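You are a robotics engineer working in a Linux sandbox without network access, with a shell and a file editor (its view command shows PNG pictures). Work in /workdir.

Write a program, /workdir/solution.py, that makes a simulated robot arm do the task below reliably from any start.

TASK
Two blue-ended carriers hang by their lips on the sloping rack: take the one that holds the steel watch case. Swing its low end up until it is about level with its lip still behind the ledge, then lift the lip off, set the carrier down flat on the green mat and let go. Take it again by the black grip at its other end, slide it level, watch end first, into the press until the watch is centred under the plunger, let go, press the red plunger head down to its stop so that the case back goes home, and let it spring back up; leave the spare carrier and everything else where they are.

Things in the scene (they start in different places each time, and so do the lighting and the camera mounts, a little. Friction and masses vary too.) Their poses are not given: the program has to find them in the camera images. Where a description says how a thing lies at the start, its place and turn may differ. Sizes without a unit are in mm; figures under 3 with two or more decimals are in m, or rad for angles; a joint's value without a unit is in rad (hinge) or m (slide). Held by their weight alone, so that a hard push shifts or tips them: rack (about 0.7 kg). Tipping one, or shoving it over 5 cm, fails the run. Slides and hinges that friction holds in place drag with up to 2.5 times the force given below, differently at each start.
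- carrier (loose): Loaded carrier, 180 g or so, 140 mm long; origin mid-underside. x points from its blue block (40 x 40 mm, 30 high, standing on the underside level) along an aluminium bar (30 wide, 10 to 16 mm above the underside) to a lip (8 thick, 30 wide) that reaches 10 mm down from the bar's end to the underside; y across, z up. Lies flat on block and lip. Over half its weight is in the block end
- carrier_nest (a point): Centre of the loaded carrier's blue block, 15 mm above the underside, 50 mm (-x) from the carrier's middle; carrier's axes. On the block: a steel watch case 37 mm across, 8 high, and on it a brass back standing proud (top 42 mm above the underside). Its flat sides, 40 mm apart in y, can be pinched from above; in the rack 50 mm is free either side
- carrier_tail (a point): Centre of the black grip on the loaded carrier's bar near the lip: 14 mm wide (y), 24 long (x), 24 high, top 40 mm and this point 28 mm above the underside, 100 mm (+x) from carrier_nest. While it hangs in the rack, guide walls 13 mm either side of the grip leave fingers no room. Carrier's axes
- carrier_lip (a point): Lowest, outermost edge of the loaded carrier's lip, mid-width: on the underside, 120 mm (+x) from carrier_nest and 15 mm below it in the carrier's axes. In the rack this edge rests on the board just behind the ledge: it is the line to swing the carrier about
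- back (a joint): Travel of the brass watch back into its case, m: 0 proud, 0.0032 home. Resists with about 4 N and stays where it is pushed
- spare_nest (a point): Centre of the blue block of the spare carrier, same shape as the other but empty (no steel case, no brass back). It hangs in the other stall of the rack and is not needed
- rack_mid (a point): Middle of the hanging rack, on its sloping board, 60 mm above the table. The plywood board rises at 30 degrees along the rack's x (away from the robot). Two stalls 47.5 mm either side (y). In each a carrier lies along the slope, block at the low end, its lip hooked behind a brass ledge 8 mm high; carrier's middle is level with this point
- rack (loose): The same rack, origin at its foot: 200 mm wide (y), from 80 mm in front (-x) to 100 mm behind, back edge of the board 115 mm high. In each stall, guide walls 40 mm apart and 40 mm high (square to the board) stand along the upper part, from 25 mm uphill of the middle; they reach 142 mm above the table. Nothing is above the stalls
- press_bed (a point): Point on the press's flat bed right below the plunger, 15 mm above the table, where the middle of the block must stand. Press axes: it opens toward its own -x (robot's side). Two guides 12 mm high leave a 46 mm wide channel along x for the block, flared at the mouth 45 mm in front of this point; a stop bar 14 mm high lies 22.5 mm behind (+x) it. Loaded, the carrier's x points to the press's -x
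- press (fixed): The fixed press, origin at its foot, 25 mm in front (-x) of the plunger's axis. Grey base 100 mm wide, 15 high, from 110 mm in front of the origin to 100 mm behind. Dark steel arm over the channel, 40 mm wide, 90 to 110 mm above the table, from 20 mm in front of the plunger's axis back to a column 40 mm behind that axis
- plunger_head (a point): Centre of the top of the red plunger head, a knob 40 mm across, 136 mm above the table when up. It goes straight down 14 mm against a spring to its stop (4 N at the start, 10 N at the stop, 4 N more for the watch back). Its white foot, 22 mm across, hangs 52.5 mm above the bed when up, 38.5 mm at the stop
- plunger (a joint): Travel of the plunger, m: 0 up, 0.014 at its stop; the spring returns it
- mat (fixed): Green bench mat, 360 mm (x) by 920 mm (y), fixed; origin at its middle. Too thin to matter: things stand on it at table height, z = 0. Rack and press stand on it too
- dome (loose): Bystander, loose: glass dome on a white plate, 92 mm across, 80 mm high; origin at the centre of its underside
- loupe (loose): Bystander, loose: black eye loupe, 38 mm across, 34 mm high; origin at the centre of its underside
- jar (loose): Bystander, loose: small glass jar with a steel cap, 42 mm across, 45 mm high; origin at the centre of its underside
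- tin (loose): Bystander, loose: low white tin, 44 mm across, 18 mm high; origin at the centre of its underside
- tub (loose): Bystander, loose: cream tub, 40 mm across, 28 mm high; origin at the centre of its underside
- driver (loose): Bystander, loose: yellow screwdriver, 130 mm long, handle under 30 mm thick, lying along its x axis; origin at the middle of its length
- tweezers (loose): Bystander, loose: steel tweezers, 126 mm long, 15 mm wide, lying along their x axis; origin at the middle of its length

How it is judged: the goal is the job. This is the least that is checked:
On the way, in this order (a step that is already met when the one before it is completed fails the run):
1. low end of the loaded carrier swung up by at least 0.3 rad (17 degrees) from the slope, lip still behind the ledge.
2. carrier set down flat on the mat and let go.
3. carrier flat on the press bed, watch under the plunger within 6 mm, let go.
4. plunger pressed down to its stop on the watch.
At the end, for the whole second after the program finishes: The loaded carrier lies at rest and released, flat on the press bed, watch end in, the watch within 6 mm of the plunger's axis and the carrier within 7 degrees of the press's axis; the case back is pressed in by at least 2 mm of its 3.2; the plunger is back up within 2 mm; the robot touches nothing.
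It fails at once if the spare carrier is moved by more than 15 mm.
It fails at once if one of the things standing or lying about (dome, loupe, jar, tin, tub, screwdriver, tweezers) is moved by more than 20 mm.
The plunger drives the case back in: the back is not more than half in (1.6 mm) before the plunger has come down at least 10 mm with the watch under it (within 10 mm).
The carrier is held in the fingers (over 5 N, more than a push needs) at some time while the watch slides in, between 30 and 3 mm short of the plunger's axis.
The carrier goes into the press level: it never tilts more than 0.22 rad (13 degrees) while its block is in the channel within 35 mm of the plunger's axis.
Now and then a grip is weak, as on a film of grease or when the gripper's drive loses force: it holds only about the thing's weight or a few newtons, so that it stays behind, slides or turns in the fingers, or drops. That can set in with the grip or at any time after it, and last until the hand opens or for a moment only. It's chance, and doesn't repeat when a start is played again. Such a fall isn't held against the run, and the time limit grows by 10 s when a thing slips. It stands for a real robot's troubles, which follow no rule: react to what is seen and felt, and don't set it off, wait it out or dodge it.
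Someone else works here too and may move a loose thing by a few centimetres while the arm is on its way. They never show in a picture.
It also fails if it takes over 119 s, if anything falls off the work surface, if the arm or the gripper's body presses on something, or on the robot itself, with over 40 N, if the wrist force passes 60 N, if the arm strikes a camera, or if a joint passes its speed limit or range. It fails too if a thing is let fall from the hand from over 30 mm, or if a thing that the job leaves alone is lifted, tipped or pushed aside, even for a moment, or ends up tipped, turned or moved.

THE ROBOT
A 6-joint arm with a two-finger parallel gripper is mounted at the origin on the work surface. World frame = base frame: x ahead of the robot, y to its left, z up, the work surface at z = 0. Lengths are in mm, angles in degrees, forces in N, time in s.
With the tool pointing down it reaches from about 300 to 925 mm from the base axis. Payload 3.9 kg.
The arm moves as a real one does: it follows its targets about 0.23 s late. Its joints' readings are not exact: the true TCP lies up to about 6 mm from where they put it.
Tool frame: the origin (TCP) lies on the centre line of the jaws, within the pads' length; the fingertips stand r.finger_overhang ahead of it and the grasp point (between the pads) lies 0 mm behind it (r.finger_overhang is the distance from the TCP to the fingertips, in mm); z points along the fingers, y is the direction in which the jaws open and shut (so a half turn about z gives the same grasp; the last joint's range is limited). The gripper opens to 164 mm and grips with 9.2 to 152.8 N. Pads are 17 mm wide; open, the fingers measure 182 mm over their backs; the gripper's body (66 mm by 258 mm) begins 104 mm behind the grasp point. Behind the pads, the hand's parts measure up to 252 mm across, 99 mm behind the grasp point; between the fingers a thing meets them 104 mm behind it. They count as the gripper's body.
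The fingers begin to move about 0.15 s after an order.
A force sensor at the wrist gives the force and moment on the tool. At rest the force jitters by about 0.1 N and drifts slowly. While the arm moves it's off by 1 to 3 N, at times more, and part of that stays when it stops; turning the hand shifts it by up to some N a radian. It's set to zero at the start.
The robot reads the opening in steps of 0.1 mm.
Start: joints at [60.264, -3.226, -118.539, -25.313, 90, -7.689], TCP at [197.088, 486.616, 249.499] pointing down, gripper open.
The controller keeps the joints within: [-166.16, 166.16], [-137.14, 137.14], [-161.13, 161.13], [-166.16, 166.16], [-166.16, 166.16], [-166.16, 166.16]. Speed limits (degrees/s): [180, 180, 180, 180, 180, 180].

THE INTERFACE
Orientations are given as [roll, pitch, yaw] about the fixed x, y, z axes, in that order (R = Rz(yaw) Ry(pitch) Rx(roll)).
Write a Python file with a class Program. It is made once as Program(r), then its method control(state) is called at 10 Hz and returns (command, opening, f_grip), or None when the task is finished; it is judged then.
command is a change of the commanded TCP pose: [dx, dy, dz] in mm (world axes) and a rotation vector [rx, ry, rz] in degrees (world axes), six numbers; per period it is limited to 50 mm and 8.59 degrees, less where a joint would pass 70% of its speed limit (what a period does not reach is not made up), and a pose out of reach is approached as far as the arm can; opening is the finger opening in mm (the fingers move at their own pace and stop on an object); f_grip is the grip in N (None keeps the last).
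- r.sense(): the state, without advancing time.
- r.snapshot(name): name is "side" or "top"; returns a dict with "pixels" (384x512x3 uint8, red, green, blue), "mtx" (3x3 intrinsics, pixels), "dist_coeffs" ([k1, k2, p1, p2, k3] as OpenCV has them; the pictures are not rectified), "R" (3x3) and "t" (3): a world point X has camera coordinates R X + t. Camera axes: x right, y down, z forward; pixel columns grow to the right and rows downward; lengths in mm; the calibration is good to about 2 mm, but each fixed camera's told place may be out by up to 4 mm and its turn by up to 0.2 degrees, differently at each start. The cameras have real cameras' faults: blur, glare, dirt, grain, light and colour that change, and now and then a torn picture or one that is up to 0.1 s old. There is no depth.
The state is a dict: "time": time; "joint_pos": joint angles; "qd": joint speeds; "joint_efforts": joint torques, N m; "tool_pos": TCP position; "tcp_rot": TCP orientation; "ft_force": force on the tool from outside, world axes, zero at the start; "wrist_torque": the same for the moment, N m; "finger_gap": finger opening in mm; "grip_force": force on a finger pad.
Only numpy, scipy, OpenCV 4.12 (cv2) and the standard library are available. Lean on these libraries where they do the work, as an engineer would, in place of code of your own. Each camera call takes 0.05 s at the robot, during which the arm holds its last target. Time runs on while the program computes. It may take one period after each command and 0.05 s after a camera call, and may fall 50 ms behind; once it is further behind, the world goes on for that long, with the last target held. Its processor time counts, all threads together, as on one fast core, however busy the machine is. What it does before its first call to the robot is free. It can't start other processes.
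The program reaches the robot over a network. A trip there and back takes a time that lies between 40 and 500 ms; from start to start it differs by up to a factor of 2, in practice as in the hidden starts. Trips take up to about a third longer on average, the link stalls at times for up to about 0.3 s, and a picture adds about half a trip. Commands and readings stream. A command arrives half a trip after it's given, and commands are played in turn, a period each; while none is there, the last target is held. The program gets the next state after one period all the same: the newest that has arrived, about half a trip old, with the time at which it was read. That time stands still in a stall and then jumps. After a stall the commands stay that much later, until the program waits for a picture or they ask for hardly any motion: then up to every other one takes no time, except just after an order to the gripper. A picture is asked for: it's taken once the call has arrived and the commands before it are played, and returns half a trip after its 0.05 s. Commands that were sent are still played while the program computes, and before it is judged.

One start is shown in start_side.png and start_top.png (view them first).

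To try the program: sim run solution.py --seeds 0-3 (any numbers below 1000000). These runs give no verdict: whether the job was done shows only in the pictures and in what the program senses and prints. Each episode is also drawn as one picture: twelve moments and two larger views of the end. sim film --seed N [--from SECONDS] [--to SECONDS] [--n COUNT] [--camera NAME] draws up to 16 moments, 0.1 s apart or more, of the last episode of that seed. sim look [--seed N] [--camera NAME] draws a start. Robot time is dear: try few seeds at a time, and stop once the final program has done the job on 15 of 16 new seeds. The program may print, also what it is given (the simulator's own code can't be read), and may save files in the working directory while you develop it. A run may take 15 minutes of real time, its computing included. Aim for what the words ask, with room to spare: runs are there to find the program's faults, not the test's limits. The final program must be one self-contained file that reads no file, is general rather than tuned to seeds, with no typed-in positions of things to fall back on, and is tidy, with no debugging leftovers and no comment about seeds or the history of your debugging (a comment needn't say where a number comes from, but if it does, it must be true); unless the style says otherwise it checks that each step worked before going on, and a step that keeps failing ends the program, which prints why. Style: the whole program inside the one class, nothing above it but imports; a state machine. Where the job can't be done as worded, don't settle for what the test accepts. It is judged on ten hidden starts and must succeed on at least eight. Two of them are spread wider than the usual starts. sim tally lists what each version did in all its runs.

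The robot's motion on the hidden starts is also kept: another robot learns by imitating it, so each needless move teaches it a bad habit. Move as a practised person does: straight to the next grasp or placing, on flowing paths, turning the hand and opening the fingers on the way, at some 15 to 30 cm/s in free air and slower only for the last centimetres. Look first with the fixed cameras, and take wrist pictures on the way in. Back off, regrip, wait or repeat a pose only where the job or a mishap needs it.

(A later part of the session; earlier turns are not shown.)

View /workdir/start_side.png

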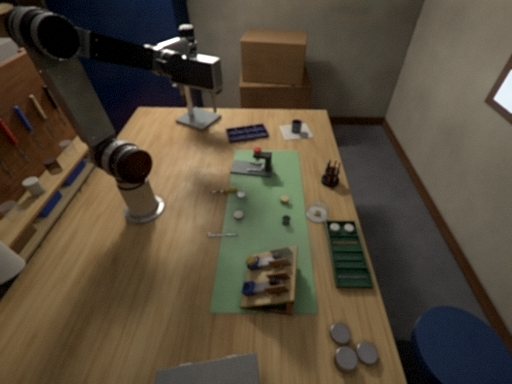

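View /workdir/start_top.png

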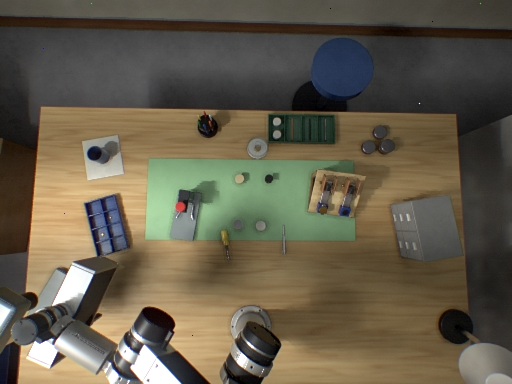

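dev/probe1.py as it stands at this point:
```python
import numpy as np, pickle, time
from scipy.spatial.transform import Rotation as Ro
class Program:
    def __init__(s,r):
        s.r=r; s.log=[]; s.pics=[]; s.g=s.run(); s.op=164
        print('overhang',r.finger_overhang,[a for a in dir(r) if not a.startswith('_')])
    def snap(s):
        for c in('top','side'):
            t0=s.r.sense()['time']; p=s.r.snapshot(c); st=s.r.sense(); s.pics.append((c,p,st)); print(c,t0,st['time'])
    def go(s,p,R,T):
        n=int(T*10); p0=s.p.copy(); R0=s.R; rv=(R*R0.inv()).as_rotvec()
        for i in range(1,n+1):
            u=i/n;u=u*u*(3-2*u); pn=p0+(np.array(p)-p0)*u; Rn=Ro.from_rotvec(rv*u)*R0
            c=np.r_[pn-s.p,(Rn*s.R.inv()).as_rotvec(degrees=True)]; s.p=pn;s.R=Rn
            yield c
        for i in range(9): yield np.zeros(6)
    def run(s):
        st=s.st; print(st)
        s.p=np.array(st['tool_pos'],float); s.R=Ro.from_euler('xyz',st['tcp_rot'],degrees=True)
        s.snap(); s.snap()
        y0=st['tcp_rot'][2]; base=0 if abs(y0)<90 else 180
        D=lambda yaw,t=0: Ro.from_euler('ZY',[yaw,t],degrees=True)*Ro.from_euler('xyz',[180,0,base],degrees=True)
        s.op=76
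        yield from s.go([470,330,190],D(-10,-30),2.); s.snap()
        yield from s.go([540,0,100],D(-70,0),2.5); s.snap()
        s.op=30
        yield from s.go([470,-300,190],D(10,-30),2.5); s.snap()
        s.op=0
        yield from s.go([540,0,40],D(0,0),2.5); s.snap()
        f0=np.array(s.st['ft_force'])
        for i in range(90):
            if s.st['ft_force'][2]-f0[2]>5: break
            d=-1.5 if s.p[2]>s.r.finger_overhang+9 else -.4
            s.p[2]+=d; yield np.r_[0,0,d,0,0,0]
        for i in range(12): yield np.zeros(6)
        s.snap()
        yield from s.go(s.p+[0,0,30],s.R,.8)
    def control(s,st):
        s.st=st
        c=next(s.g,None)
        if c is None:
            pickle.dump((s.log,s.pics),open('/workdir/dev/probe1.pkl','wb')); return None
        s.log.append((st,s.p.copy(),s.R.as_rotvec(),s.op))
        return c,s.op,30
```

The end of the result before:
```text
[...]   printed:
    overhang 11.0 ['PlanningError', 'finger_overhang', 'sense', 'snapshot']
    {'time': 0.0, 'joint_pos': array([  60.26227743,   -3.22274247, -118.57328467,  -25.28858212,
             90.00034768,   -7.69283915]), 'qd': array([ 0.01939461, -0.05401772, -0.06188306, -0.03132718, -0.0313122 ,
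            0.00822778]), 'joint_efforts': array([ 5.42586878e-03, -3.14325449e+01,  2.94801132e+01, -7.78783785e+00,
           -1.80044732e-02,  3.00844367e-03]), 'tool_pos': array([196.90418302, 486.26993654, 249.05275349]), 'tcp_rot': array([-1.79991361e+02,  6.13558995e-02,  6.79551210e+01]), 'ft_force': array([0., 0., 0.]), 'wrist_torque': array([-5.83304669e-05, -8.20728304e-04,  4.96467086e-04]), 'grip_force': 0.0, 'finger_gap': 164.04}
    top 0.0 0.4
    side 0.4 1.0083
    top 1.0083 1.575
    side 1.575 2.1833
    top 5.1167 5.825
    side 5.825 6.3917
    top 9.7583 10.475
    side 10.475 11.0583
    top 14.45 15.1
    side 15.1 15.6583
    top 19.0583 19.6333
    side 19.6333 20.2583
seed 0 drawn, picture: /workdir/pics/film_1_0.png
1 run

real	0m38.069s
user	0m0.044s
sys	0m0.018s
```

```bash
cd /workdir; python3 - <<'E'
s=open('dev/probe1.py').read()
s=s.replace("print(c,t0,st['time'])","s.save()\n    def save(s): pickle.dump((s.log,s.pics),open('/workdir/dev/probe1.pkl','wb'))")
s=s.replace("[540,0,40]","[540,0,20]").replace("d=-1.5 if s.p[2]>s.r.finger_overhang+9 else -.4","d=-.4 if s.p[2]>16.5 else -.12").replace("f0[2]>5","f0[2]>2")
s=s.replace("        s.log.append(","        if len(s.log)>150 and len(s.log)%5==0: pickle.dump(s.log,open('/workdir/dev/probe1log.pkl','wb'))\n        s.log.append(")
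open('dev/probe1.py','w').write(s)
E
sim run dev/probe1.py --seeds 0 | tail -5; python3 - <<'E'
import pickle,numpy as np,cv2
np.set_printoptions(precision=3,suppress=True,linewidth=200)
log,pics=pickle.load(open('/workdir/dev/probe1.pkl','rb'))
for c,p,st in pics[:2]:
    print(c,p.keys(),p['mtx'],p['dist_coeffs'],p['R'],-p['R'].T@p['t'])
for st,p,rv,op in log: print('%.2f'%st['time'],p,st['tool_pos'],st['ft_force'],st['wrist_torque'],op,st['finger_gap'],round(st['grip_force'],1))
ims=[p['pixels'][...,::-1] for c,p,st in pics[4:12]]
cv2.imwrite('/tmp/a.png',np.vstack([np.hstack([cv2.resize(i[90:330,130:400],None,fx=1.8,fy=1.8,interpolation=cv2.INTER_CUBIC) for i in ims[k::2]]) for k in(0,1)]))
E
```

View /tmp/a.png

```text
             90.00034768,   -7.69283915]), 'qd': array([ 0.01939461, -0.05401772, -0.06188306, -0.03132718, -0.0313122 ,
            0.00822778]), 'joint_efforts': array([ 5.42586878e-03, -3.14325449e+01,  2.94801132e+01, -7.78783785e+00,
           -1.80044732e-02,  3.00844367e-03]), 'tool_pos': array([196.90418302, 486.26993654, 249.05275349]), 'tcp_rot': array([-1.79991361e+02,  6.13558995e-02,  6.79551210e+01]), 'ft_force': array([0., 0., 0.]), 'wrist_torque': array([-5.83304669e-05, -8.20728304e-04,  4.96467086e-04]), 'grip_force': 0.0, 'finger_gap': 164.04}
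seed 0 drawn, picture: /workdir/pics/film_2_0.png
1 run
top dict_keys(['pixels', 'mtx', 'dist_coeffs', 'R', 't']) [[279.648   0.    255.649]
 [  0.    279.648 197.249]
 [  0.      0.      1.   ]] [0. 0. 0. 0. 0.] [[-0.006 -1.     0.002]
 [-0.991  0.006 -0.133]
 [ 0.133 -0.003 -0.991]] [ 408.946   -9.418 1234.241]
side dict_keys(['pixels', 'mtx', 'dist_coeffs', 'R', 't']) [[277.781   0.    269.644]
 [  0.    277.781 194.465]
 [  0.      0.      1.   ]] [0. 0. 0. 0. 0.] [[ 1.    -0.003  0.008]
 [ 0.003 -0.689 -0.725]
 [ 0.008  0.725 -0.689]] [ 554.896 -835.126  886.852]
0.00 [198.884 485.137 248.625] [196.904 486.27  249.053] [0. 0. 0.] [-0.    -0.001  0.   ] 76 164.04 0.0
2.32 [204.551 481.894 247.399] [196.877 486.231 249.017] [ 0.07   0.015 -0.087] [-0.007  0.009 -0.003] 76 164.04 0.0
2.38 [213.495 476.777 245.465] [196.894 486.268 249.052] [ 0.027 -0.039 -0.038] [-0.     0.005 -0.   ] 76 164.04 0.0
2.48 [225.306 470.018 242.911] [196.903 486.24  249.048] [ 0.026 -0.044 -0.142] [-0.003 -0.003  0.001] 76 164.04 0.0
2.62 [239.575 461.853 239.826] [196.873 486.263 249.057] [ 0.086 -0.106 -0.044] [ 0.003 -0.005 -0.004] 76 164.04 0.0
2.67 [255.893 452.516 236.297] [196.888 486.243 249.044] [ 0.046  0.043 -0.28 ] [-0.009  0.002 -0.01 ] 76 164.04 0.0
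2.77 [273.849 442.241 232.415] [197.518 486.233 249.303] [-0.222  0.732 -0.368] [0.049 0.058 0.006] 76 159.95999999999998 0.0
2.91 [293.034 431.263 228.266] [202.022 483.857 248.445] [-0.119  0.162 -0.135] [ 0.023  0.073 -0.008] 76 141.84 0.0
3.03 [313.038 419.816 223.941] [210.237 479.274 246.63 ] [ 0.055 -0.007  1.113] [ 0.008  0.093 -0.   ] 76 123.36 0.0
3.13 [333.452 408.135 219.526] [217.929 474.859 244.935] [-0.136 -0.186 -0.296] [-0.065  0.081  0.001] 76 108.48 0.0
3.23 [353.866 396.454 215.112] [225.686 470.542 243.25 ] [-0.093  0.111 -0.041] [-0.002  0.2    0.007] 76 93.60000000000001 0.0
3.27 [373.87  385.007 210.787] [230.035 468.2   242.375] [-0.294  0.49   0.881] [-0.002  0.219  0.013] 76 87.36000000000001 0.0
3.41 [393.055 374.029 206.638] [247.693 458.477 238.478] [-1.288  0.036  0.586] [-0.061  0.276  0.011] 76 76.80000000000001 0.0
3.52 [411.011 363.754 202.755] [266.811 447.888 234.681] [ 0.609  0.192 -0.501] [-0.104  0.337  0.001] 76 76.08000000000001 0.0
3.62 [427.329 354.417 199.227] [285.109 437.81  231.026] [-0.683 -0.558 -1.445] [-0.144  0.425  0.004] 76 75.96 0.0
3.71 [441.598 346.252 196.141] [301.153 428.804 227.544] [ 0.095 -1.219  0.358] [-0.136  0.499 -0.003] 76 75.96 0.0
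3.83 [453.409 339.493 193.587] [326.084 414.713 222.164] [ 1.255 -0.57   0.801] [-0.128  0.609 -0.011] 76 75.96 0.0
3.88 [462.353 334.376 191.653] [334.444 409.946 220.294] [1.355 0.432 0.681] [-0.134  0.637  0.004] 76 75.96 0.0
3.98 [468.02  331.133 190.428] [354.511 398.471 215.976] [ 0.051 -0.652  0.002] [-0.13   0.728 -0.015] 76 75.96 0.0
4.12 [470. 330. 190.] [383.665 381.605 209.803] [ 0.784 -2.276 -0.283] [-0.089  0.843 -0.03 ] 76 75.96 0.0
4.18 [470. 330. 190.] [394.453 375.341 207.526] [ 1.095 -2.308  0.329] [-0.057  0.897 -0.026] 76 75.96 0.0
4.31 [470. 330. 190.] [415.967 362.714 203.003] [ 0.853 -0.617 -0.265] [-0.02   0.974 -0.027] 76 75.96 0.0
4.42 [470. 330. 190.] [432.378 353.024 199.533] [-0.269 -0.38   0.304] [ 0.049  1.021 -0.028] 76 75.96 0.0
4.51 [470. 330. 190.] [444.174 345.89  196.929] [ 1.425 -0.794 -0.047] [ 0.098  1.037 -0.029] 76 75.96 0.0
4.61 [470. 330. 190.] [454.041 339.148 193.906] [ 1.047 -0.755  0.044] [ 0.102  1.133 -0.034] 76 75.96 0.0
4.65 [470. 330. 190.] [457.401 336.901 192.899] [ 1.441 -1.375 -0.447] [ 0.104  1.128 -0.055] 76 75.96 0.0
4.83 [470. 330. 190.] [466.592 331.881 191.106] [ 1.066 -0.987 -0.198] [ 0.161  1.114 -0.031] 76 75.96 0.0
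4.88 [470. 330. 190.] [467.771 331.313 190.88 ] [ 0.825 -1.306  0.129] [ 0.173  1.151 -0.029] 76 75.96 0.0
4.97 [470. 330. 190.] [469.014 330.795 190.671] [ 0.693 -0.797  0.31 ] [ 0.175  1.159 -0.01 ] 76 75.96 0.0
5.12 [470.327 328.458 189.58 ] [469.822 330.495 190.564] [ 0.343 -0.856  0.276] [ 0.184  1.172 -0.03 ] 76 75.96 0.0
6.49 [471.272 324.002 188.364] [470.171 330.357 190.46 ] [ 0.483 -0.908  0.368] [ 0.19   1.171 -0.021] 76 75.96 0.0
6.61 [472.782 316.884 186.423] [470.182 330.357 190.467] [ 0.5   -0.843  0.339] [ 0.187  1.163 -0.024] 76 75.96 0.0
6.70 [474.803 307.359 183.825] [470.196 330.336 190.433] [ 0.44  -0.914  0.435] [ 0.182  1.182 -0.018] 76 75.96 0.0
6.82 [477.28 295.68 180.64] [470.182 330.342 190.457] [ 0.5  -0.9   0.39] [ 0.187  1.166 -0.017] 76 75.96 0.0
6.88 [480.161 282.1   176.936] [470.2   330.304 190.425] [ 0.387 -0.838  0.591] [ 0.199  1.184 -0.011] 76 75.96 0.0
6.96 [483.391 266.872 172.783] [470.506 329.895 190.452] [ 0.021 -0.68   0.64 ] [ 0.203  1.188 -0.005] 76 75.96 0.0
7.12 [486.916 250.251 168.25 ] [471.855 326.678 189.815] [0.125 0.081 1.284] [0.242 1.145 0.025] 76 75.96 0.0
7.22 [490.684 232.489 163.406] [472.541 322.211 188.412] [0.584 0.044 0.407] [0.249 1.149 0.017] 76 75.96 0.0
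7.30 [494.64 213.84 158.32] [473.443 317.184 186.978] [ 0.343 -0.607  0.194] [ 0.237  1.149 -0.006] 76 75.96 0.0
7.42 [498.73  194.557 153.061] [475.764 305.823 183.813] [-0.273  0.107  0.697] [0.257 1.097 0.008] 76 75.96 0.0
7.53 [502.901 174.895 147.699] [478.209 294.284 180.625] [0.74  0.125 0.465] [0.259 1.036 0.001] 76 75.96 0.0
7.62 [507.099 155.105 142.301] [481.154 280.923 177.021] [ 0.055 -0.394 -0.484] [0.272 1.007 0.002] 76 75.96 0.0
7.71 [511.27  135.443 136.939] [483.822 268.671 173.722] [0.305 0.223 0.166] [ 0.271  0.961 -0.018] 76 75.96 0.0
7.82 [515.36 116.16 131.68] [487.466 251.774 169.085] [ 0.845 -0.061  0.139] [ 0.275  0.891 -0.018] 76 75.96 0.0
7.92 [519.316  97.511 126.594] [491.178 234.72  164.424] [0.264 1.135 1.467] [ 0.278  0.831 -0.004] 76 75.96 0.0
8.00 [523.084  79.749 121.75 ] [494.311 219.802 160.305] [ 0.304 -2.652  0.191] [ 0.145  0.715 -0.05 ] 76 75.96 0.0
8.07 [526.609  63.128 117.217] [496.465 207.8   156.812] [0.637 0.145 0.25 ] [ 0.263  0.714 -0.007] 76 75.96 0.0
8.22 [529.839  47.9   113.064] [500.638 184.183 149.649] [-0.439 -0.166  0.666] [ 0.288  0.641 -0.017] 76 75.96 0.0
8.32 [532.72  34.32 109.36] [504.883 164.286 144.186] [ 0.635 -2.969  1.213] [ 0.238  0.548 -0.02 ] 76 75.96 0.0
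8.41 [535.197  22.641 106.175] [508.259 148.415 139.922] [ 0.519 -1.602  0.451] [ 0.223  0.492 -0.016] 76 75.96 0.0
8.52 [537.218  13.116 103.577] [512.827 127.853 134.89 ] [-0.142 -0.563  0.436] [ 0.174  0.396 -0.026] 76 75.96 0.0
8.62 [538.728   5.998 101.636] [516.813 109.14  129.932] [ 0.889 -3.085 -0.64 ] [ 0.141  0.332 -0.021] 76 75.96 0.0
8.72 [539.673   1.542 100.42 ] [520.869  89.649 124.629] [ 1.679 -1.66   1.016] [ 0.103  0.257 -0.022] 76 75.96 0.0
8.82 [540.   0. 100.] [524.407  72.663 120.026] [ 0.565 -1.405 -1.642] [ 0.065  0.195 -0.023] 76 75.96 0.0
8.88 [540.   0. 100.] [526.048  64.604 117.826] [ 0.181 -1.886 -1.148] [ 0.039  0.179 -0.02 ] 76 75.96 0.0
8.96 [540.   0. 100.] [528.672  51.992 114.427] [-0.048 -3.243 -0.134] [ 0.003  0.128 -0.038] 76 75.96 0.0
9.11 [540.   0. 100.] [532.704  32.111 109.03 ] [-0.355 -2.422 -0.189] [-0.051  0.075 -0.029] 76 75.96 0.0
9.22 [540.   0. 100.] [535.625  19.786 105.758] [ 0.029 -2.451 -0.788] [-0.085  0.02  -0.033] 76 75.96 0.0
9.32 [540.   0. 100.] [537.54   11.641 103.518] [ 1.022 -2.179 -0.157] [-0.119 -0.007 -0.024] 76 75.96 0.0
9.41 [540.   0. 100.] [538.652   6.797 102.196] [ 0.016 -2.48   0.518] [-0.13  -0.01  -0.008] 76 75.96 0.0
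9.50 [540.   0. 100.] [539.416   3.496 101.281] [ 0.32  -2.267 -0.263] [-0.144 -0.037 -0.02 ] 76 75.96 0.0
9.59 [540.   0. 100.] [539.773   1.83  100.804] [ 0.659 -2.204  0.135] [-0.112 -0.023 -0.024] 76 75.96 0.0
9.69 [540.   0. 100.] [539.989   1.064 100.605] [ 0.322 -2.164 -0.04 ] [-0.105 -0.027 -0.021] 76 75.96 0.0
9.76 [539.673  -1.402 100.42 ] [540.035   0.819 100.504] [ 0.269 -2.191 -0.009] [-0.091 -0.031 -0.019] 30 75.96 0.0
11.16 [538.728  -5.453 101.636] [540.187   0.364 100.459] [ 0.126 -2.073  0.165] [-0.09  -0.02  -0.014] 30 75.96 0.0
11.28 [537.218 -11.923 103.577] [540.139   0.365 100.402] [ 0.108 -2.087  0.123] [-0.085 -0.028 -0.024] 30 75.96 0.0
11.38 [535.197 -20.582 106.175] [540.19    0.342 100.468] [ 0.175 -2.173  0.1  ] [-0.079 -0.018 -0.018] 30 75.96 0.0
11.48 [532.72 -31.2  109.36] [540.177   0.347 100.424] [ 0.185 -2.039  0.114] [-0.086 -0.027 -0.023] 30 75.96 0.0
11.57 [529.839 -43.546 113.064] [540.2     0.354 100.463] [ 0.223 -2.039  0.171] [-0.093 -0.025 -0.013] 30 75.96 0.0
11.62 [526.609 -57.389 117.217] [540.165   0.312 100.434] [ 0.116 -2.025  0.297] [-0.08  -0.036 -0.016] 30 75.96 0.0
11.72 [523.084 -72.499 121.75 ] [540.307  -0.219 100.542] [ 0.748 -2.038  0.517] [-0.068 -0.062 -0.029] 30 71.88 0.0
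11.88 [519.316 -88.646 126.594] [539.532  -3.97  101.595] [ 0.236 -1.893 -0.576] [-0.032 -0.045 -0.023] 30 51.36 0.0
11.96 [ 515.36 -105.6   131.68] [538.483  -8.203 102.857] [ 1.434 -1.574 -0.598] [-0.017 -0.003 -0.024] 30 39.0 0.0
12.06 [ 511.27  -123.13   136.939] [536.911 -15.159 104.981] [ 0.528 -0.619 -0.791] [ 0.003  0.017 -0.017] 30 31.08 0.0
12.18 [ 507.099 -141.005  142.301] [534.511 -25.861 108.154] [ 0.838 -1.302 -0.86 ] [ 0.023  0.065 -0.023] 30 30.12 0.0
12.28 [ 502.901 -158.995  147.699] [532.066 -37.033 111.489] [ 0.143 -0.013 -0.282] [ 0.05   0.114 -0.011] 30 30.000000000000004 0.0
12.38 [ 498.73  -176.87   153.061] [529.167 -49.883 115.255] [ 0.345 -0.947 -0.702] [ 0.049  0.16  -0.016] 30 30.000000000000004 0.0
12.48 [ 494.64 -194.4   158.32] [525.602 -65.722 119.834] [ 0.145 -0.133  0.507] [ 0.058  0.219 -0.005] 30 30.000000000000004 0.0
12.58 [ 490.684 -211.354  163.406] [522.105 -81.208 124.454] [ 0.728 -0.5   -0.214] [ 0.076  0.29  -0.017] 30 30.000000000000004 0.0
12.65 [ 486.916 -227.501  168.25 ] [519.627 -92.033 127.677] [ 0.803 -0.825  0.452] [ 0.075  0.337 -0.018] 30 30.000000000000004 0.0
12.75 [ 483.391 -242.611  172.783] [ 515.695 -108.891  132.624] [-0.631 -1.59   1.1  ] [ 0.085  0.428 -0.014] 30 30.000000000000004 0.0
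12.87 [ 480.161 -256.454  176.936] [ 510.982 -129.243  138.732] [ 0.144 -1.203  0.11 ] [ 0.074  0.506 -0.032] 30 30.000000000000004 0.0
12.97 [ 477.28 -268.8   180.64] [ 506.789 -146.934  143.972] [ 1.58  -1.364  1.474] [ 0.061  0.585 -0.019] 30 30.000000000000004 0.0
13.08 [ 474.803 -279.418  183.825] [ 501.887 -167.633  150.166] [ 2.099 -0.922  0.751] [ 0.051  0.679 -0.01 ] 30 30.000000000000004 0.0
13.18 [ 472.782 -288.077  186.423] [ 498.043 -183.658  154.945] [ 0.734 -0.851  1.163] [ 0.023  0.747 -0.028] 30 30.000000000000004 0.0
13.28 [ 471.272 -294.547  188.364] [ 493.64  -202.103  160.487] [ 0.353 -1.021 -0.784] [-0.022  0.82  -0.037] 30 30.000000000000004 0.0
13.38 [ 470.327 -298.598  189.58 ] [ 489.964 -217.066  165.02 ] [ 1.    -0.445  0.64 ] [-0.084  0.814 -0.029] 30 30.000000000000004 0.0
13.47 [ 470. -300.  190.] [ 485.775 -232.172  169.163] [-0.354 -0.348  1.005] [-0.079  0.949 -0.017] 30 30.000000000000004 0.0
13.57 [ 470. -300.  190.] [ 482.586 -245.442  173.093] [ 0.113 -0.556  0.076] [-0.126  0.99  -0.033] 30 30.000000000000004 0.0
13.68 [ 470. -300.  190.] [ 478.978 -260.659  177.655] [ 1.141 -0.948  0.573] [-0.174  1.055 -0.044] 30 30.000000000000004 0.0
13.78 [ 470. -300.  190.] [ 476.476 -271.157  180.864] [ 0.308 -1.399  1.504] [-0.18   1.074 -0.035] 30 30.000000000000004 0.0
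13.88 [ 470. -300.  190.] [ 474.147 -280.846  183.815] [-0.304 -0.622  0.317] [-0.215  1.112 -0.029] 30 30.000000000000004 0.0
13.97 [ 470. -300.  190.] [ 472.438 -287.978  186.008] [-0.538 -0.923  1.615] [-0.242  1.142 -0.024] 30 30.000000000000004 0.0
14.01 [ 470. -300.  190.] [ 471.782 -290.596  186.833] [ 0.277 -1.275  1.144] [-0.272  1.133 -0.037] 30 30.000000000000004 0.0
14.08 [ 470. -300.  190.] [ 470.868 -294.277  187.959] [ 0.202 -0.764  1.42 ] [-0.279  1.147 -0.037] 30 30.000000000000004 0.0
14.21 [ 470. -300.  190.] [ 470.22  -297.616  189.247] [ 0.658 -0.816  0.673] [-0.257  1.156 -0.04 ] 30 30.000000000000004 0.0
14.38 [ 470. -300.  190.] [ 470.136 -299.145  190.084] [ 0.541 -0.818  0.498] [-0.249  1.157 -0.019] 30 30.000000000000004 0.0
14.45 [ 470.327 -298.598  189.206] [ 470.148 -299.334  190.22 ] [ 0.504 -0.634  0.434] [-0.256  1.157 -0.015] 0 30.000000000000004 0.0
15.76 [ 471.272 -294.547  186.91 ] [ 470.162 -299.64   190.422] [ 0.632 -0.651  0.476] [-0.251  1.158 -0.014] 0 30.000000000000004 0.0
15.82 [ 472.782 -288.077  183.244] [ 470.189 -299.649  190.432] [ 0.52  -0.695  0.482] [-0.259  1.159 -0.014] 0 30.000000000000004 0.0
15.96 [ 474.803 -279.418  178.337] [ 470.171 -299.626  190.419] [ 0.554 -0.676  0.421] [-0.25   1.156 -0.018] 0 30.000000000000004 0.0
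16.07 [ 477.28 -268.8   172.32] [ 470.185 -299.676  190.468] [ 0.587 -0.722  0.357] [-0.246  1.161 -0.003] 0 30.000000000000004 0.0
16.13 [ 480.161 -256.454  165.324] [ 470.157 -299.673  190.417] [ 0.51  -0.667  0.454] [-0.248  1.161 -0.023] 0 30.000000000000004 0.0
16.20 [ 483.391 -242.611  157.48 ] [ 470.176 -299.645  190.424] [ 0.521 -0.73   0.386] [-0.264  1.15  -0.032] 0 30.000000000000004 0.0
16.36 [ 486.916 -227.501  148.917] [ 471.225 -297.93   190.268] [ 0.382 -1.803  1.028] [-0.314  1.145 -0.056] 0 12.6 0.0
16.40 [ 490.684 -211.354  139.767] [ 471.504 -296.412  189.309] [-0.455 -1.623  1.015] [-0.282  1.16  -0.048] 0 6.6 0.0
16.51 [ 494.64 -194.4   130.16] [ 472.682 -290.562  185.709] [ 0.741 -0.57   0.974] [-0.275  1.119 -0.036] 0 0.7200000000000001 0.0
16.61 [ 498.73  -176.87   120.227] [ 474.397 -282.961  181.162] [ 0.627 -0.818  0.495] [-0.24   1.092 -0.013] 0 0.48000000000000004 0.0
16.74 [ 502.901 -158.995  110.097] [ 477.113 -271.229  174.355] [ 0.351 -0.569  0.723] [-0.259  1.065 -0.034] 0 0.48000000000000004 0.0
16.84 [ 507.099 -141.005   99.903] [ 479.685 -260.534  168.257] [ 1.203 -0.977  0.844] [-0.239  1.021 -0.035] 0 0.48000000000000004 0.0
16.96 [ 511.27  -123.13    89.773] [ 483.241 -245.681  159.791] [ 0.083 -1.84   0.453] [-0.239  0.965 -0.03 ] 0 0.48000000000000004 0.0
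17.06 [ 515.36 -105.6    79.84] [ 486.688 -231.273  151.579] [ 1.002 -2.036  1.098] [-0.22   0.897 -0.013] 0 0.48000000000000004 0.0
17.13 [519.316 -88.646  70.233] [ 489.397 -219.704  144.984] [ 0.459 -0.458  2.119] [-0.194  0.852 -0.031] 0 0.48000000000000004 0.0
17.22 [523.084 -72.499  61.083] [ 492.62  -206.239  137.384] [ 0.651 -1.18  -0.1  ] [-0.184  0.814 -0.025] 0 0.48000000000000004 0.0
17.37 [526.609 -57.389  52.52 ] [ 498.214 -180.407  122.578] [ 0.922 -1.163  0.042] [-0.18   0.664 -0.032] 0 0.48000000000000004 0.0
17.47 [529.839 -43.546  44.676] [ 501.748 -162.474  112.135] [ 1.124 -0.733 -0.582] [-0.155  0.656 -0.011] 0 0.48000000000000004 0.0
17.57 [532.72 -31.2   37.68] [ 506.117 -144.918  102.502] [ 0.451  1.644 -1.154] [-0.123  0.553 -0.016] 0 0.48000000000000004 0.0
17.63 [535.197 -20.582  31.663] [ 508.892 -133.169   95.85 ] [ 0.937  0.708 -0.641] [-0.112  0.514 -0.003] 0 0.48000000000000004 0.0
17.72 [537.218 -11.923  26.756] [ 512.262 -118.534   87.567] [-0.969  0.093  0.164] [-0.095  0.457 -0.01 ] 0 0.48000000000000004 0.0
17.86 [538.728  -5.453  23.09 ] [517.836 -94.362  73.865] [ 1.201  0.213 -0.261] [-0.068  0.345 -0.016] 0 0.48000000000000004 0.0
17.95 [539.673  -1.402  20.794] [521.287 -79.463  65.431] [0.528 1.27  1.227] [-0.056  0.288 -0.008] 0 0.48000000000000004 0.0
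18.06 [540.   0.  20.] [525.07  -62.816  55.988] [ 0.327 -0.171  0.016] [-0.031  0.214  0.007] 0 0.48000000000000004 0.0
18.13 [540.   0.  20.] [527.52  -52.109  49.927] [-0.183 -0.525 -0.481] [-0.035  0.151 -0.002] 0 0.48000000000000004 0.0
18.23 [540.   0.  20.] [530.489 -39.04   42.534] [ 0.137 -1.587 -0.718] [-0.037  0.113 -0.01 ] 0 0.48000000000000004 0.0
18.37 [540.   0.  20.] [533.862 -24.049  34.066] [ 1.036 -0.563  0.989] [-0.006  0.053 -0.007] 0 0.48000000000000004 0.0
18.38 [540.   0.  20.] [534.005 -23.223  33.561] [1.467 0.215 0.927] [ 0.008  0.035 -0.002] 0 0.48000000000000004 0.0
18.57 [540.   0.  20.] [537.89   -8.346  25.286] [0.629 0.211 0.24 ] [ 0.024 -0.041 -0.003] 0 0.48000000000000004 0.0
18.66 [540.   0.  20.] [538.973  -4.18   22.953] [ 1.098 -0.081 -0.702] [ 0.013 -0.062  0.   ] 0 0.48000000000000004 0.0
18.76 [540.   0.  20.] [539.64   -1.684  21.549] [ 0.697 -0.419 -0.031] [-0.02  -0.046 -0.003] 0 0.48000000000000004 0.0
18.84 [540.   0.  20.] [539.897  -0.683  20.998] [ 0.575 -0.252 -0.347] [-0.025 -0.071 -0.014] 0 0.48000000000000004 0.0
18.91 [540.   0.  20.] [540.01   -0.292  20.768] [ 1.061 -0.851 -0.109] [-0.043 -0.052 -0.011] 0 0.48000000000000004 0.0
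19.06 [540.    0.   19.6] [540.126   0.114  20.541] [ 0.883 -1.028 -0.03 ] [-0.042 -0.045 -0.019] 0 0.48000000000000004 0.0
20.36 [540.    0.   19.2] [540.148   0.355  20.413] [ 0.918 -0.735 -0.069] [-0.025 -0.049 -0.01 ] 0 0.48000000000000004 0.0
20.44 [540.    0.   18.8] [540.195   0.363  20.449] [ 1.011 -0.754 -0.073] [-0.049 -0.058 -0.009] 0 0.48000000000000004 0.0
20.51 [540.    0.   18.4] [540.2     0.336  20.457] [ 0.973 -0.793 -0.118] [-0.045 -0.043 -0.011] 0 0.48000000000000004 0.0
20.61 [540.   0.  18.] [540.193   0.355  20.47 ] [ 0.959 -0.797 -0.039] [-0.045 -0.045 -0.012] 0 0.48000000000000004 0.0
20.68 [540.    0.   17.6] [540.183   0.333  20.445] [ 0.994 -0.802 -0.109] [-0.046 -0.045 -0.026] 0 0.48000000000000004 0.0
20.86 [540.    0.   17.2] [540.009   0.359  20.095] [ 0.961 -0.942  0.112] [-0.042 -0.054 -0.01 ] 0 0.48000000000000004 0.0
20.93 [540.    0.   16.8] [539.925   0.389  19.873] [ 0.628 -0.862 -0.334] [-0.059 -0.042 -0.011] 0 0.48000000000000004 0.0
21.01 [540.    0.   16.4] [540.096   0.332  19.807] [ 0.734 -0.678 -0.077] [-0.049 -0.046 -0.016] 0 0.48000000000000004 0.0
21.11 [540.     0.    16.28] [540.222   0.339  19.531] [ 0.943 -0.781  0.144] [-0.032 -0.05   0.002] 0 0.48000000000000004 0.0
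21.24 [540.     0.    16.16] [540.407   0.304  19.167] [ 0.902 -0.757  0.19 ] [-0.038 -0.051 -0.007] 0 0.48000000000000004 0.0
21.33 [540.     0.    16.04] [540.539   0.281  18.889] [ 0.886 -0.563  0.153] [-0.04  -0.05  -0.002] 0 0.48000000000000004 0.0
21.46 [540.     0.    15.92] [540.657   0.293  18.46 ] [ 0.647 -0.373  0.048] [-0.03  -0.031 -0.01 ] 0 0.48000000000000004 0.0
21.56 [540.    0.   15.8] [540.752   0.287  18.118] [ 0.87  -0.399  0.064] [-0.032 -0.073 -0.008] 0 0.48000000000000004 0.0
21.63 [540.     0.    15.68] [540.635   0.26   17.749] [ 0.815 -0.506 -0.154] [-0.028 -0.051 -0.008] 0 0.48000000000000004 0.0
21.69 [540.     0.    15.56] [540.519   0.303  17.494] [ 0.662 -0.411 -0.058] [-0.033 -0.043 -0.002] 0 0.48000000000000004 0.0
21.84 [540.     0.    15.44] [540.321   0.344  16.957] [ 1.04  -0.31   0.057] [-0.03  -0.055 -0.018] 0 0.48000000000000004 0.0
21.96 [540.     0.    15.32] [540.277   0.282  16.753] [ 0.941 -0.242  0.026] [-0.034 -0.032 -0.009] 0 0.48000000000000004 0.0
22.02 [540.    0.   15.2] [540.229   0.337  16.63 ] [ 0.874 -0.374  0.016] [-0.037 -0.046 -0.009] 0 0.48000000000000004 0.0
22.12 [540.     0.    15.08] [540.257   0.321  16.504] [ 0.896 -0.477  0.031] [-0.024 -0.051  0.001] 0 0.48000000000000004 0.0
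22.15 [540.     0.    14.96] [540.222   0.348  16.441] [ 0.739 -0.353 -0.055] [-0.032 -0.052 -0.008] 0 0.48000000000000004 0.0
22.35 [540.     0.    14.84] [540.171   0.339  16.183] [ 0.78  -0.219 -0.053] [-0.032 -0.046 -0.02 ] 0 0.48000000000000004 0.0
22.46 [540.     0.    14.72] [540.171   0.306  16.064] [ 0.808 -0.221  0.025] [-0.034 -0.05  -0.006] 0 0.48000000000000004 0.0
22.52 [540.    0.   14.6] [540.212   0.331  15.999] [ 0.791 -0.173  0.094] [-0.042 -0.043 -0.005] 0 0.48000000000000004 0.0
22.62 [540.     0.    14.48] [540.165   0.366  15.84 ] [ 0.703 -0.42   0.099] [-0.031 -0.045 -0.012] 0 0.48000000000000004 0.0
22.76 [540.     0.    14.36] [540.205   0.304  15.716] [ 0.723 -0.372  0.101] [-0.028 -0.035  0.004] 0 0.48000000000000004 0.0
22.83 [540.     0.    14.24] [540.188   0.323  15.591] [ 1.023 -0.227  0.008] [-0.028 -0.051 -0.003] 0 0.48000000000000004 0.0
22.96 [540.     0.    14.12] [540.179   0.343  15.426] [ 0.723 -0.252 -0.016] [-0.022 -0.045 -0.006] 0 0.48000000000000004 0.0
23.06 [540.   0.  14.] [540.158   0.34   15.273] [ 0.733 -0.566  0.186] [-0.037 -0.046 -0.007] 0 0.48000000000000004 0.0
23.15 [540.     0.    13.88] [540.197   0.389  15.156] [ 0.871 -0.432  0.058] [-0.034 -0.05  -0.006] 0 0.48000000000000004 0.0
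23.25 [540.     0.    13.76] [540.158   0.322  15.021] [ 0.786 -0.448  0.099] [-0.035 -0.044  0.   ] 0 0.48000000000000004 0.0
23.31 [540.     0.    13.64] [540.191   0.339  14.956] [ 0.72  -0.353  0.028] [-0.039 -0.059 -0.009] 0 0.48000000000000004 0.0
23.42 [540.     0.    13.52] [540.185   0.312  14.866] [ 0.718 -0.379  0.09 ] [-0.02  -0.045 -0.009] 0 0.48000000000000004 0.0
23.54 [540.    0.   13.4] [540.243   0.299  14.784] [ 0.837 -0.335  0.1  ] [-0.031 -0.049 -0.005] 0 0.48000000000000004 0.0
23.66 [540.     0.    13.28] [540.19    0.356  14.634] [ 0.708 -0.568  0.001] [-0.04  -0.048 -0.003] 0 0.48000000000000004 0.0
23.76 [540.     0.    13.16] [540.21    0.33   14.522] [ 0.809 -0.547  0.133] [-0.036 -0.056 -0.006] 0 0.48000000000000004 0.0
23.86 [540.     0.    13.04] [540.209   0.333  14.357] [ 0.83  -0.582 -0.014] [-0.032 -0.045 -0.012] 0 0.48000000000000004 0.0
23.94 [540.     0.    12.92] [540.189   0.342  14.215] [ 0.973 -0.545  0.073] [-0.038 -0.041 -0.013] 0 0.48000000000000004 0.0
24.01 [540.    0.   12.8] [540.189   0.347  14.121] [ 0.609 -0.596  0.015] [-0.038 -0.041 -0.015] 0 0.48000000000000004 0.0
24.06 [540.     0.    12.68] [540.17    0.354  14.027] [ 0.75  -0.568 -0.234] [-0.032 -0.044 -0.024] 0 0.48000000000000004 0.0
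24.06 [540.     0.    12.56] [540.17    0.354  14.027] [ 0.75  -0.568 -0.234] [-0.032 -0.044 -0.024] 0 0.48000000000000004 0.0
24.35 [540.     0.    12.44] [540.215   0.358  13.753] [ 0.908 -0.685  0.02 ] [-0.036 -0.045 -0.008] 0 0.48000000000000004 0.0
24.45 [540.     0.    12.32] [540.175   0.341  13.607] [ 0.814 -0.815 -0.008] [-0.034 -0.043 -0.014] 0 0.48000000000000004 0.0
24.50 [540.    0.   12.2] [540.161   0.341  13.544] [ 0.823 -0.812 -0.059] [-0.049 -0.051 -0.019] 0 0.48000000000000004 0.0
24.65 [540.     0.    12.08] [540.204   0.344  13.43 ] [ 0.668 -0.606  0.111] [-0.028 -0.051 -0.017] 0 0.48000000000000004 0.0
24.75 [540.     0.    11.96] [540.201   0.348  13.301] [ 0.572 -0.65   0.033] [-0.047 -0.035 -0.004] 0 0.48000000000000004 0.0
24.86 [540.     0.    11.96] [540.203   0.329  13.219] [-1.54  -0.332  3.849] [0.041 0.592 0.012] 0 0.48000000000000004 1.9
24.96 [540.     0.    11.96] [540.214   0.328  13.198] [-4.461 -0.074  7.923] [0.12  1.341 0.009] 0 0.48000000000000004 3.9
25.06 [540.     0.    11.96] [540.2     0.31   13.165] [-6.585  0.063 11.498] [0.194 1.97  0.005] 0 0.48000000000000004 5.7
25.16 [540.     0.    11.96] [540.222   0.36   13.149] [-9.018 -0.07  15.059] [ 0.162  2.626 -0.001] 0 0.48000000000000004 7.5
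25.26 [540.     0.    11.96] [540.259   0.337  13.174] [-11.37    0.044  18.568] [ 0.18   3.282 -0.007] 0 0.48000000000000004 9.3
25.33 [540.     0.    11.96] [540.235   0.321  13.15 ] [-13.194   0.29   21.276] [ 0.225  3.761 -0.003] 0 0.48000000000000004 10.7
25.46 [540.     0.    11.96] [540.238   0.324  13.121] [-15.028   0.441  23.906] [ 0.28   4.241 -0.014] 0 0.48000000000000004 12.0
25.51 [540.     0.    11.96] [540.251   0.33   13.143] [-15.174   0.403  24.475] [ 0.281  4.341 -0.011] 0 0.48000000000000004 12.2
25.59 [540.     0.    11.96] [540.24    0.332  13.133] [-15.399   0.475  24.965] [ 0.277  4.405 -0.001] 0 0.48000000000000004 12.4
25.70 [540.     0.    11.96] [540.253   0.343  13.138] [-15.627   0.439  25.179] [ 0.301  4.46  -0.023] 0 0.48000000000000004 12.5
25.78 [540.     0.    11.96] [540.272   0.351  13.146] [-15.568   0.554  25.201] [ 0.298  4.475 -0.024] 0 0.48000000000000004 12.6
25.78 [540.     0.    11.96] [540.272   0.351  13.146] [-15.568   0.554  25.201] [ 0.298  4.475 -0.024] 0 0.48000000000000004 12.6
26.05 [540.      0.     13.249] [540.234   0.308  13.12 ] [-15.688   0.488  25.271] [ 0.279  4.479 -0.012] 0 0.48000000000000004 12.6
27.38 [540.      0.     16.648] [540.258   0.329  13.137] [-15.739   0.437  25.247] [ 0.278  4.478 -0.026] 0 0.48000000000000004 12.6
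27.48 [540.      0.     21.452] [540.24    0.336  13.113] [-15.748   0.46   25.249] [ 0.307  4.481 -0.022] 0 0.48000000000000004 12.6
27.57 [540.     0.    26.96] [540.245   0.326  13.116] [-15.684   0.469  25.197] [ 0.293  4.469 -0.02 ] 0 0.48000000000000004 12.6
27.70 [540.      0.     32.468] [540.231   0.356  13.114] [-15.695   0.374  25.191] [ 0.293  4.479 -0.013] 0 0.48000000000000004 12.6
27.79 [540.      0.     37.273] [540.227   0.334  13.109] [-15.672   0.457  25.169] [ 0.286  4.485 -0.018] 0 0.48000000000000004 12.6
27.89 [540.      0.     40.671] [540.096   0.375  13.276] [ 2.208 -0.932  1.079] [-0.068 -0.286 -0.012] 0 0.48000000000000004 0.3
27.98 [540.     0.    41.96] [539.18    0.45   13.833] [ 0.395 -0.8   -0.197] [-0.032 -0.013 -0.006] 0 0.48000000000000004 0.0
28.08 [540.     0.    41.96] [539.098   0.49   15.715] [ 0.991 -0.711 -0.246] [-0.043 -0.041 -0.013] 0 0.48000000000000004 0.0
28.20 [540.     0.    41.96] [539.557   0.443  20.068] [ 0.378 -0.605 -0.706] [-0.036 -0.055 -0.004] 0 0.48000000000000004 0.0
28.27 [540.     0.    41.96] [539.827   0.392  23.68 ] [ 0.042 -0.687 -0.363] [-0.032 -0.034 -0.011] 0 0.48000000000000004 0.0
28.38 [540.     0.    41.96] [540.03    0.353  28.832] [ 1.23  -0.437  0.277] [-0.029 -0.047 -0.018] 0 0.48000000000000004 0.0
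28.42 [540.     0.    41.96] [540.118   0.346  30.974] [ 0.166 -0.762  0.538] [-0.028 -0.032 -0.   ] 0 0.48000000000000004 0.0
28.42 [540.     0.    41.96] [540.118   0.346  30.974] [ 0.166 -0.762  0.538] [-0.028 -0.032 -0.   ] 0 0.48000000000000004 0.0
28.64 [540.     0.    41.96] [540.286   0.314  39.668] [ 0.949 -0.569  0.135] [-0.043 -0.055 -0.011] 0 0.48000000000000004 0.0
28.74 [540.     0.    41.96] [540.245   0.322  41.212] [ 0.671 -0.244  0.252] [-0.025 -0.059 -0.01 ] 0 0.48000000000000004 0.0
28.89 [540.     0.    41.96] [540.147   0.414  42.016] [ 0.796 -0.352  0.009] [-0.029 -0.029 -0.007] 0 0.48000000000000004 0.0
```

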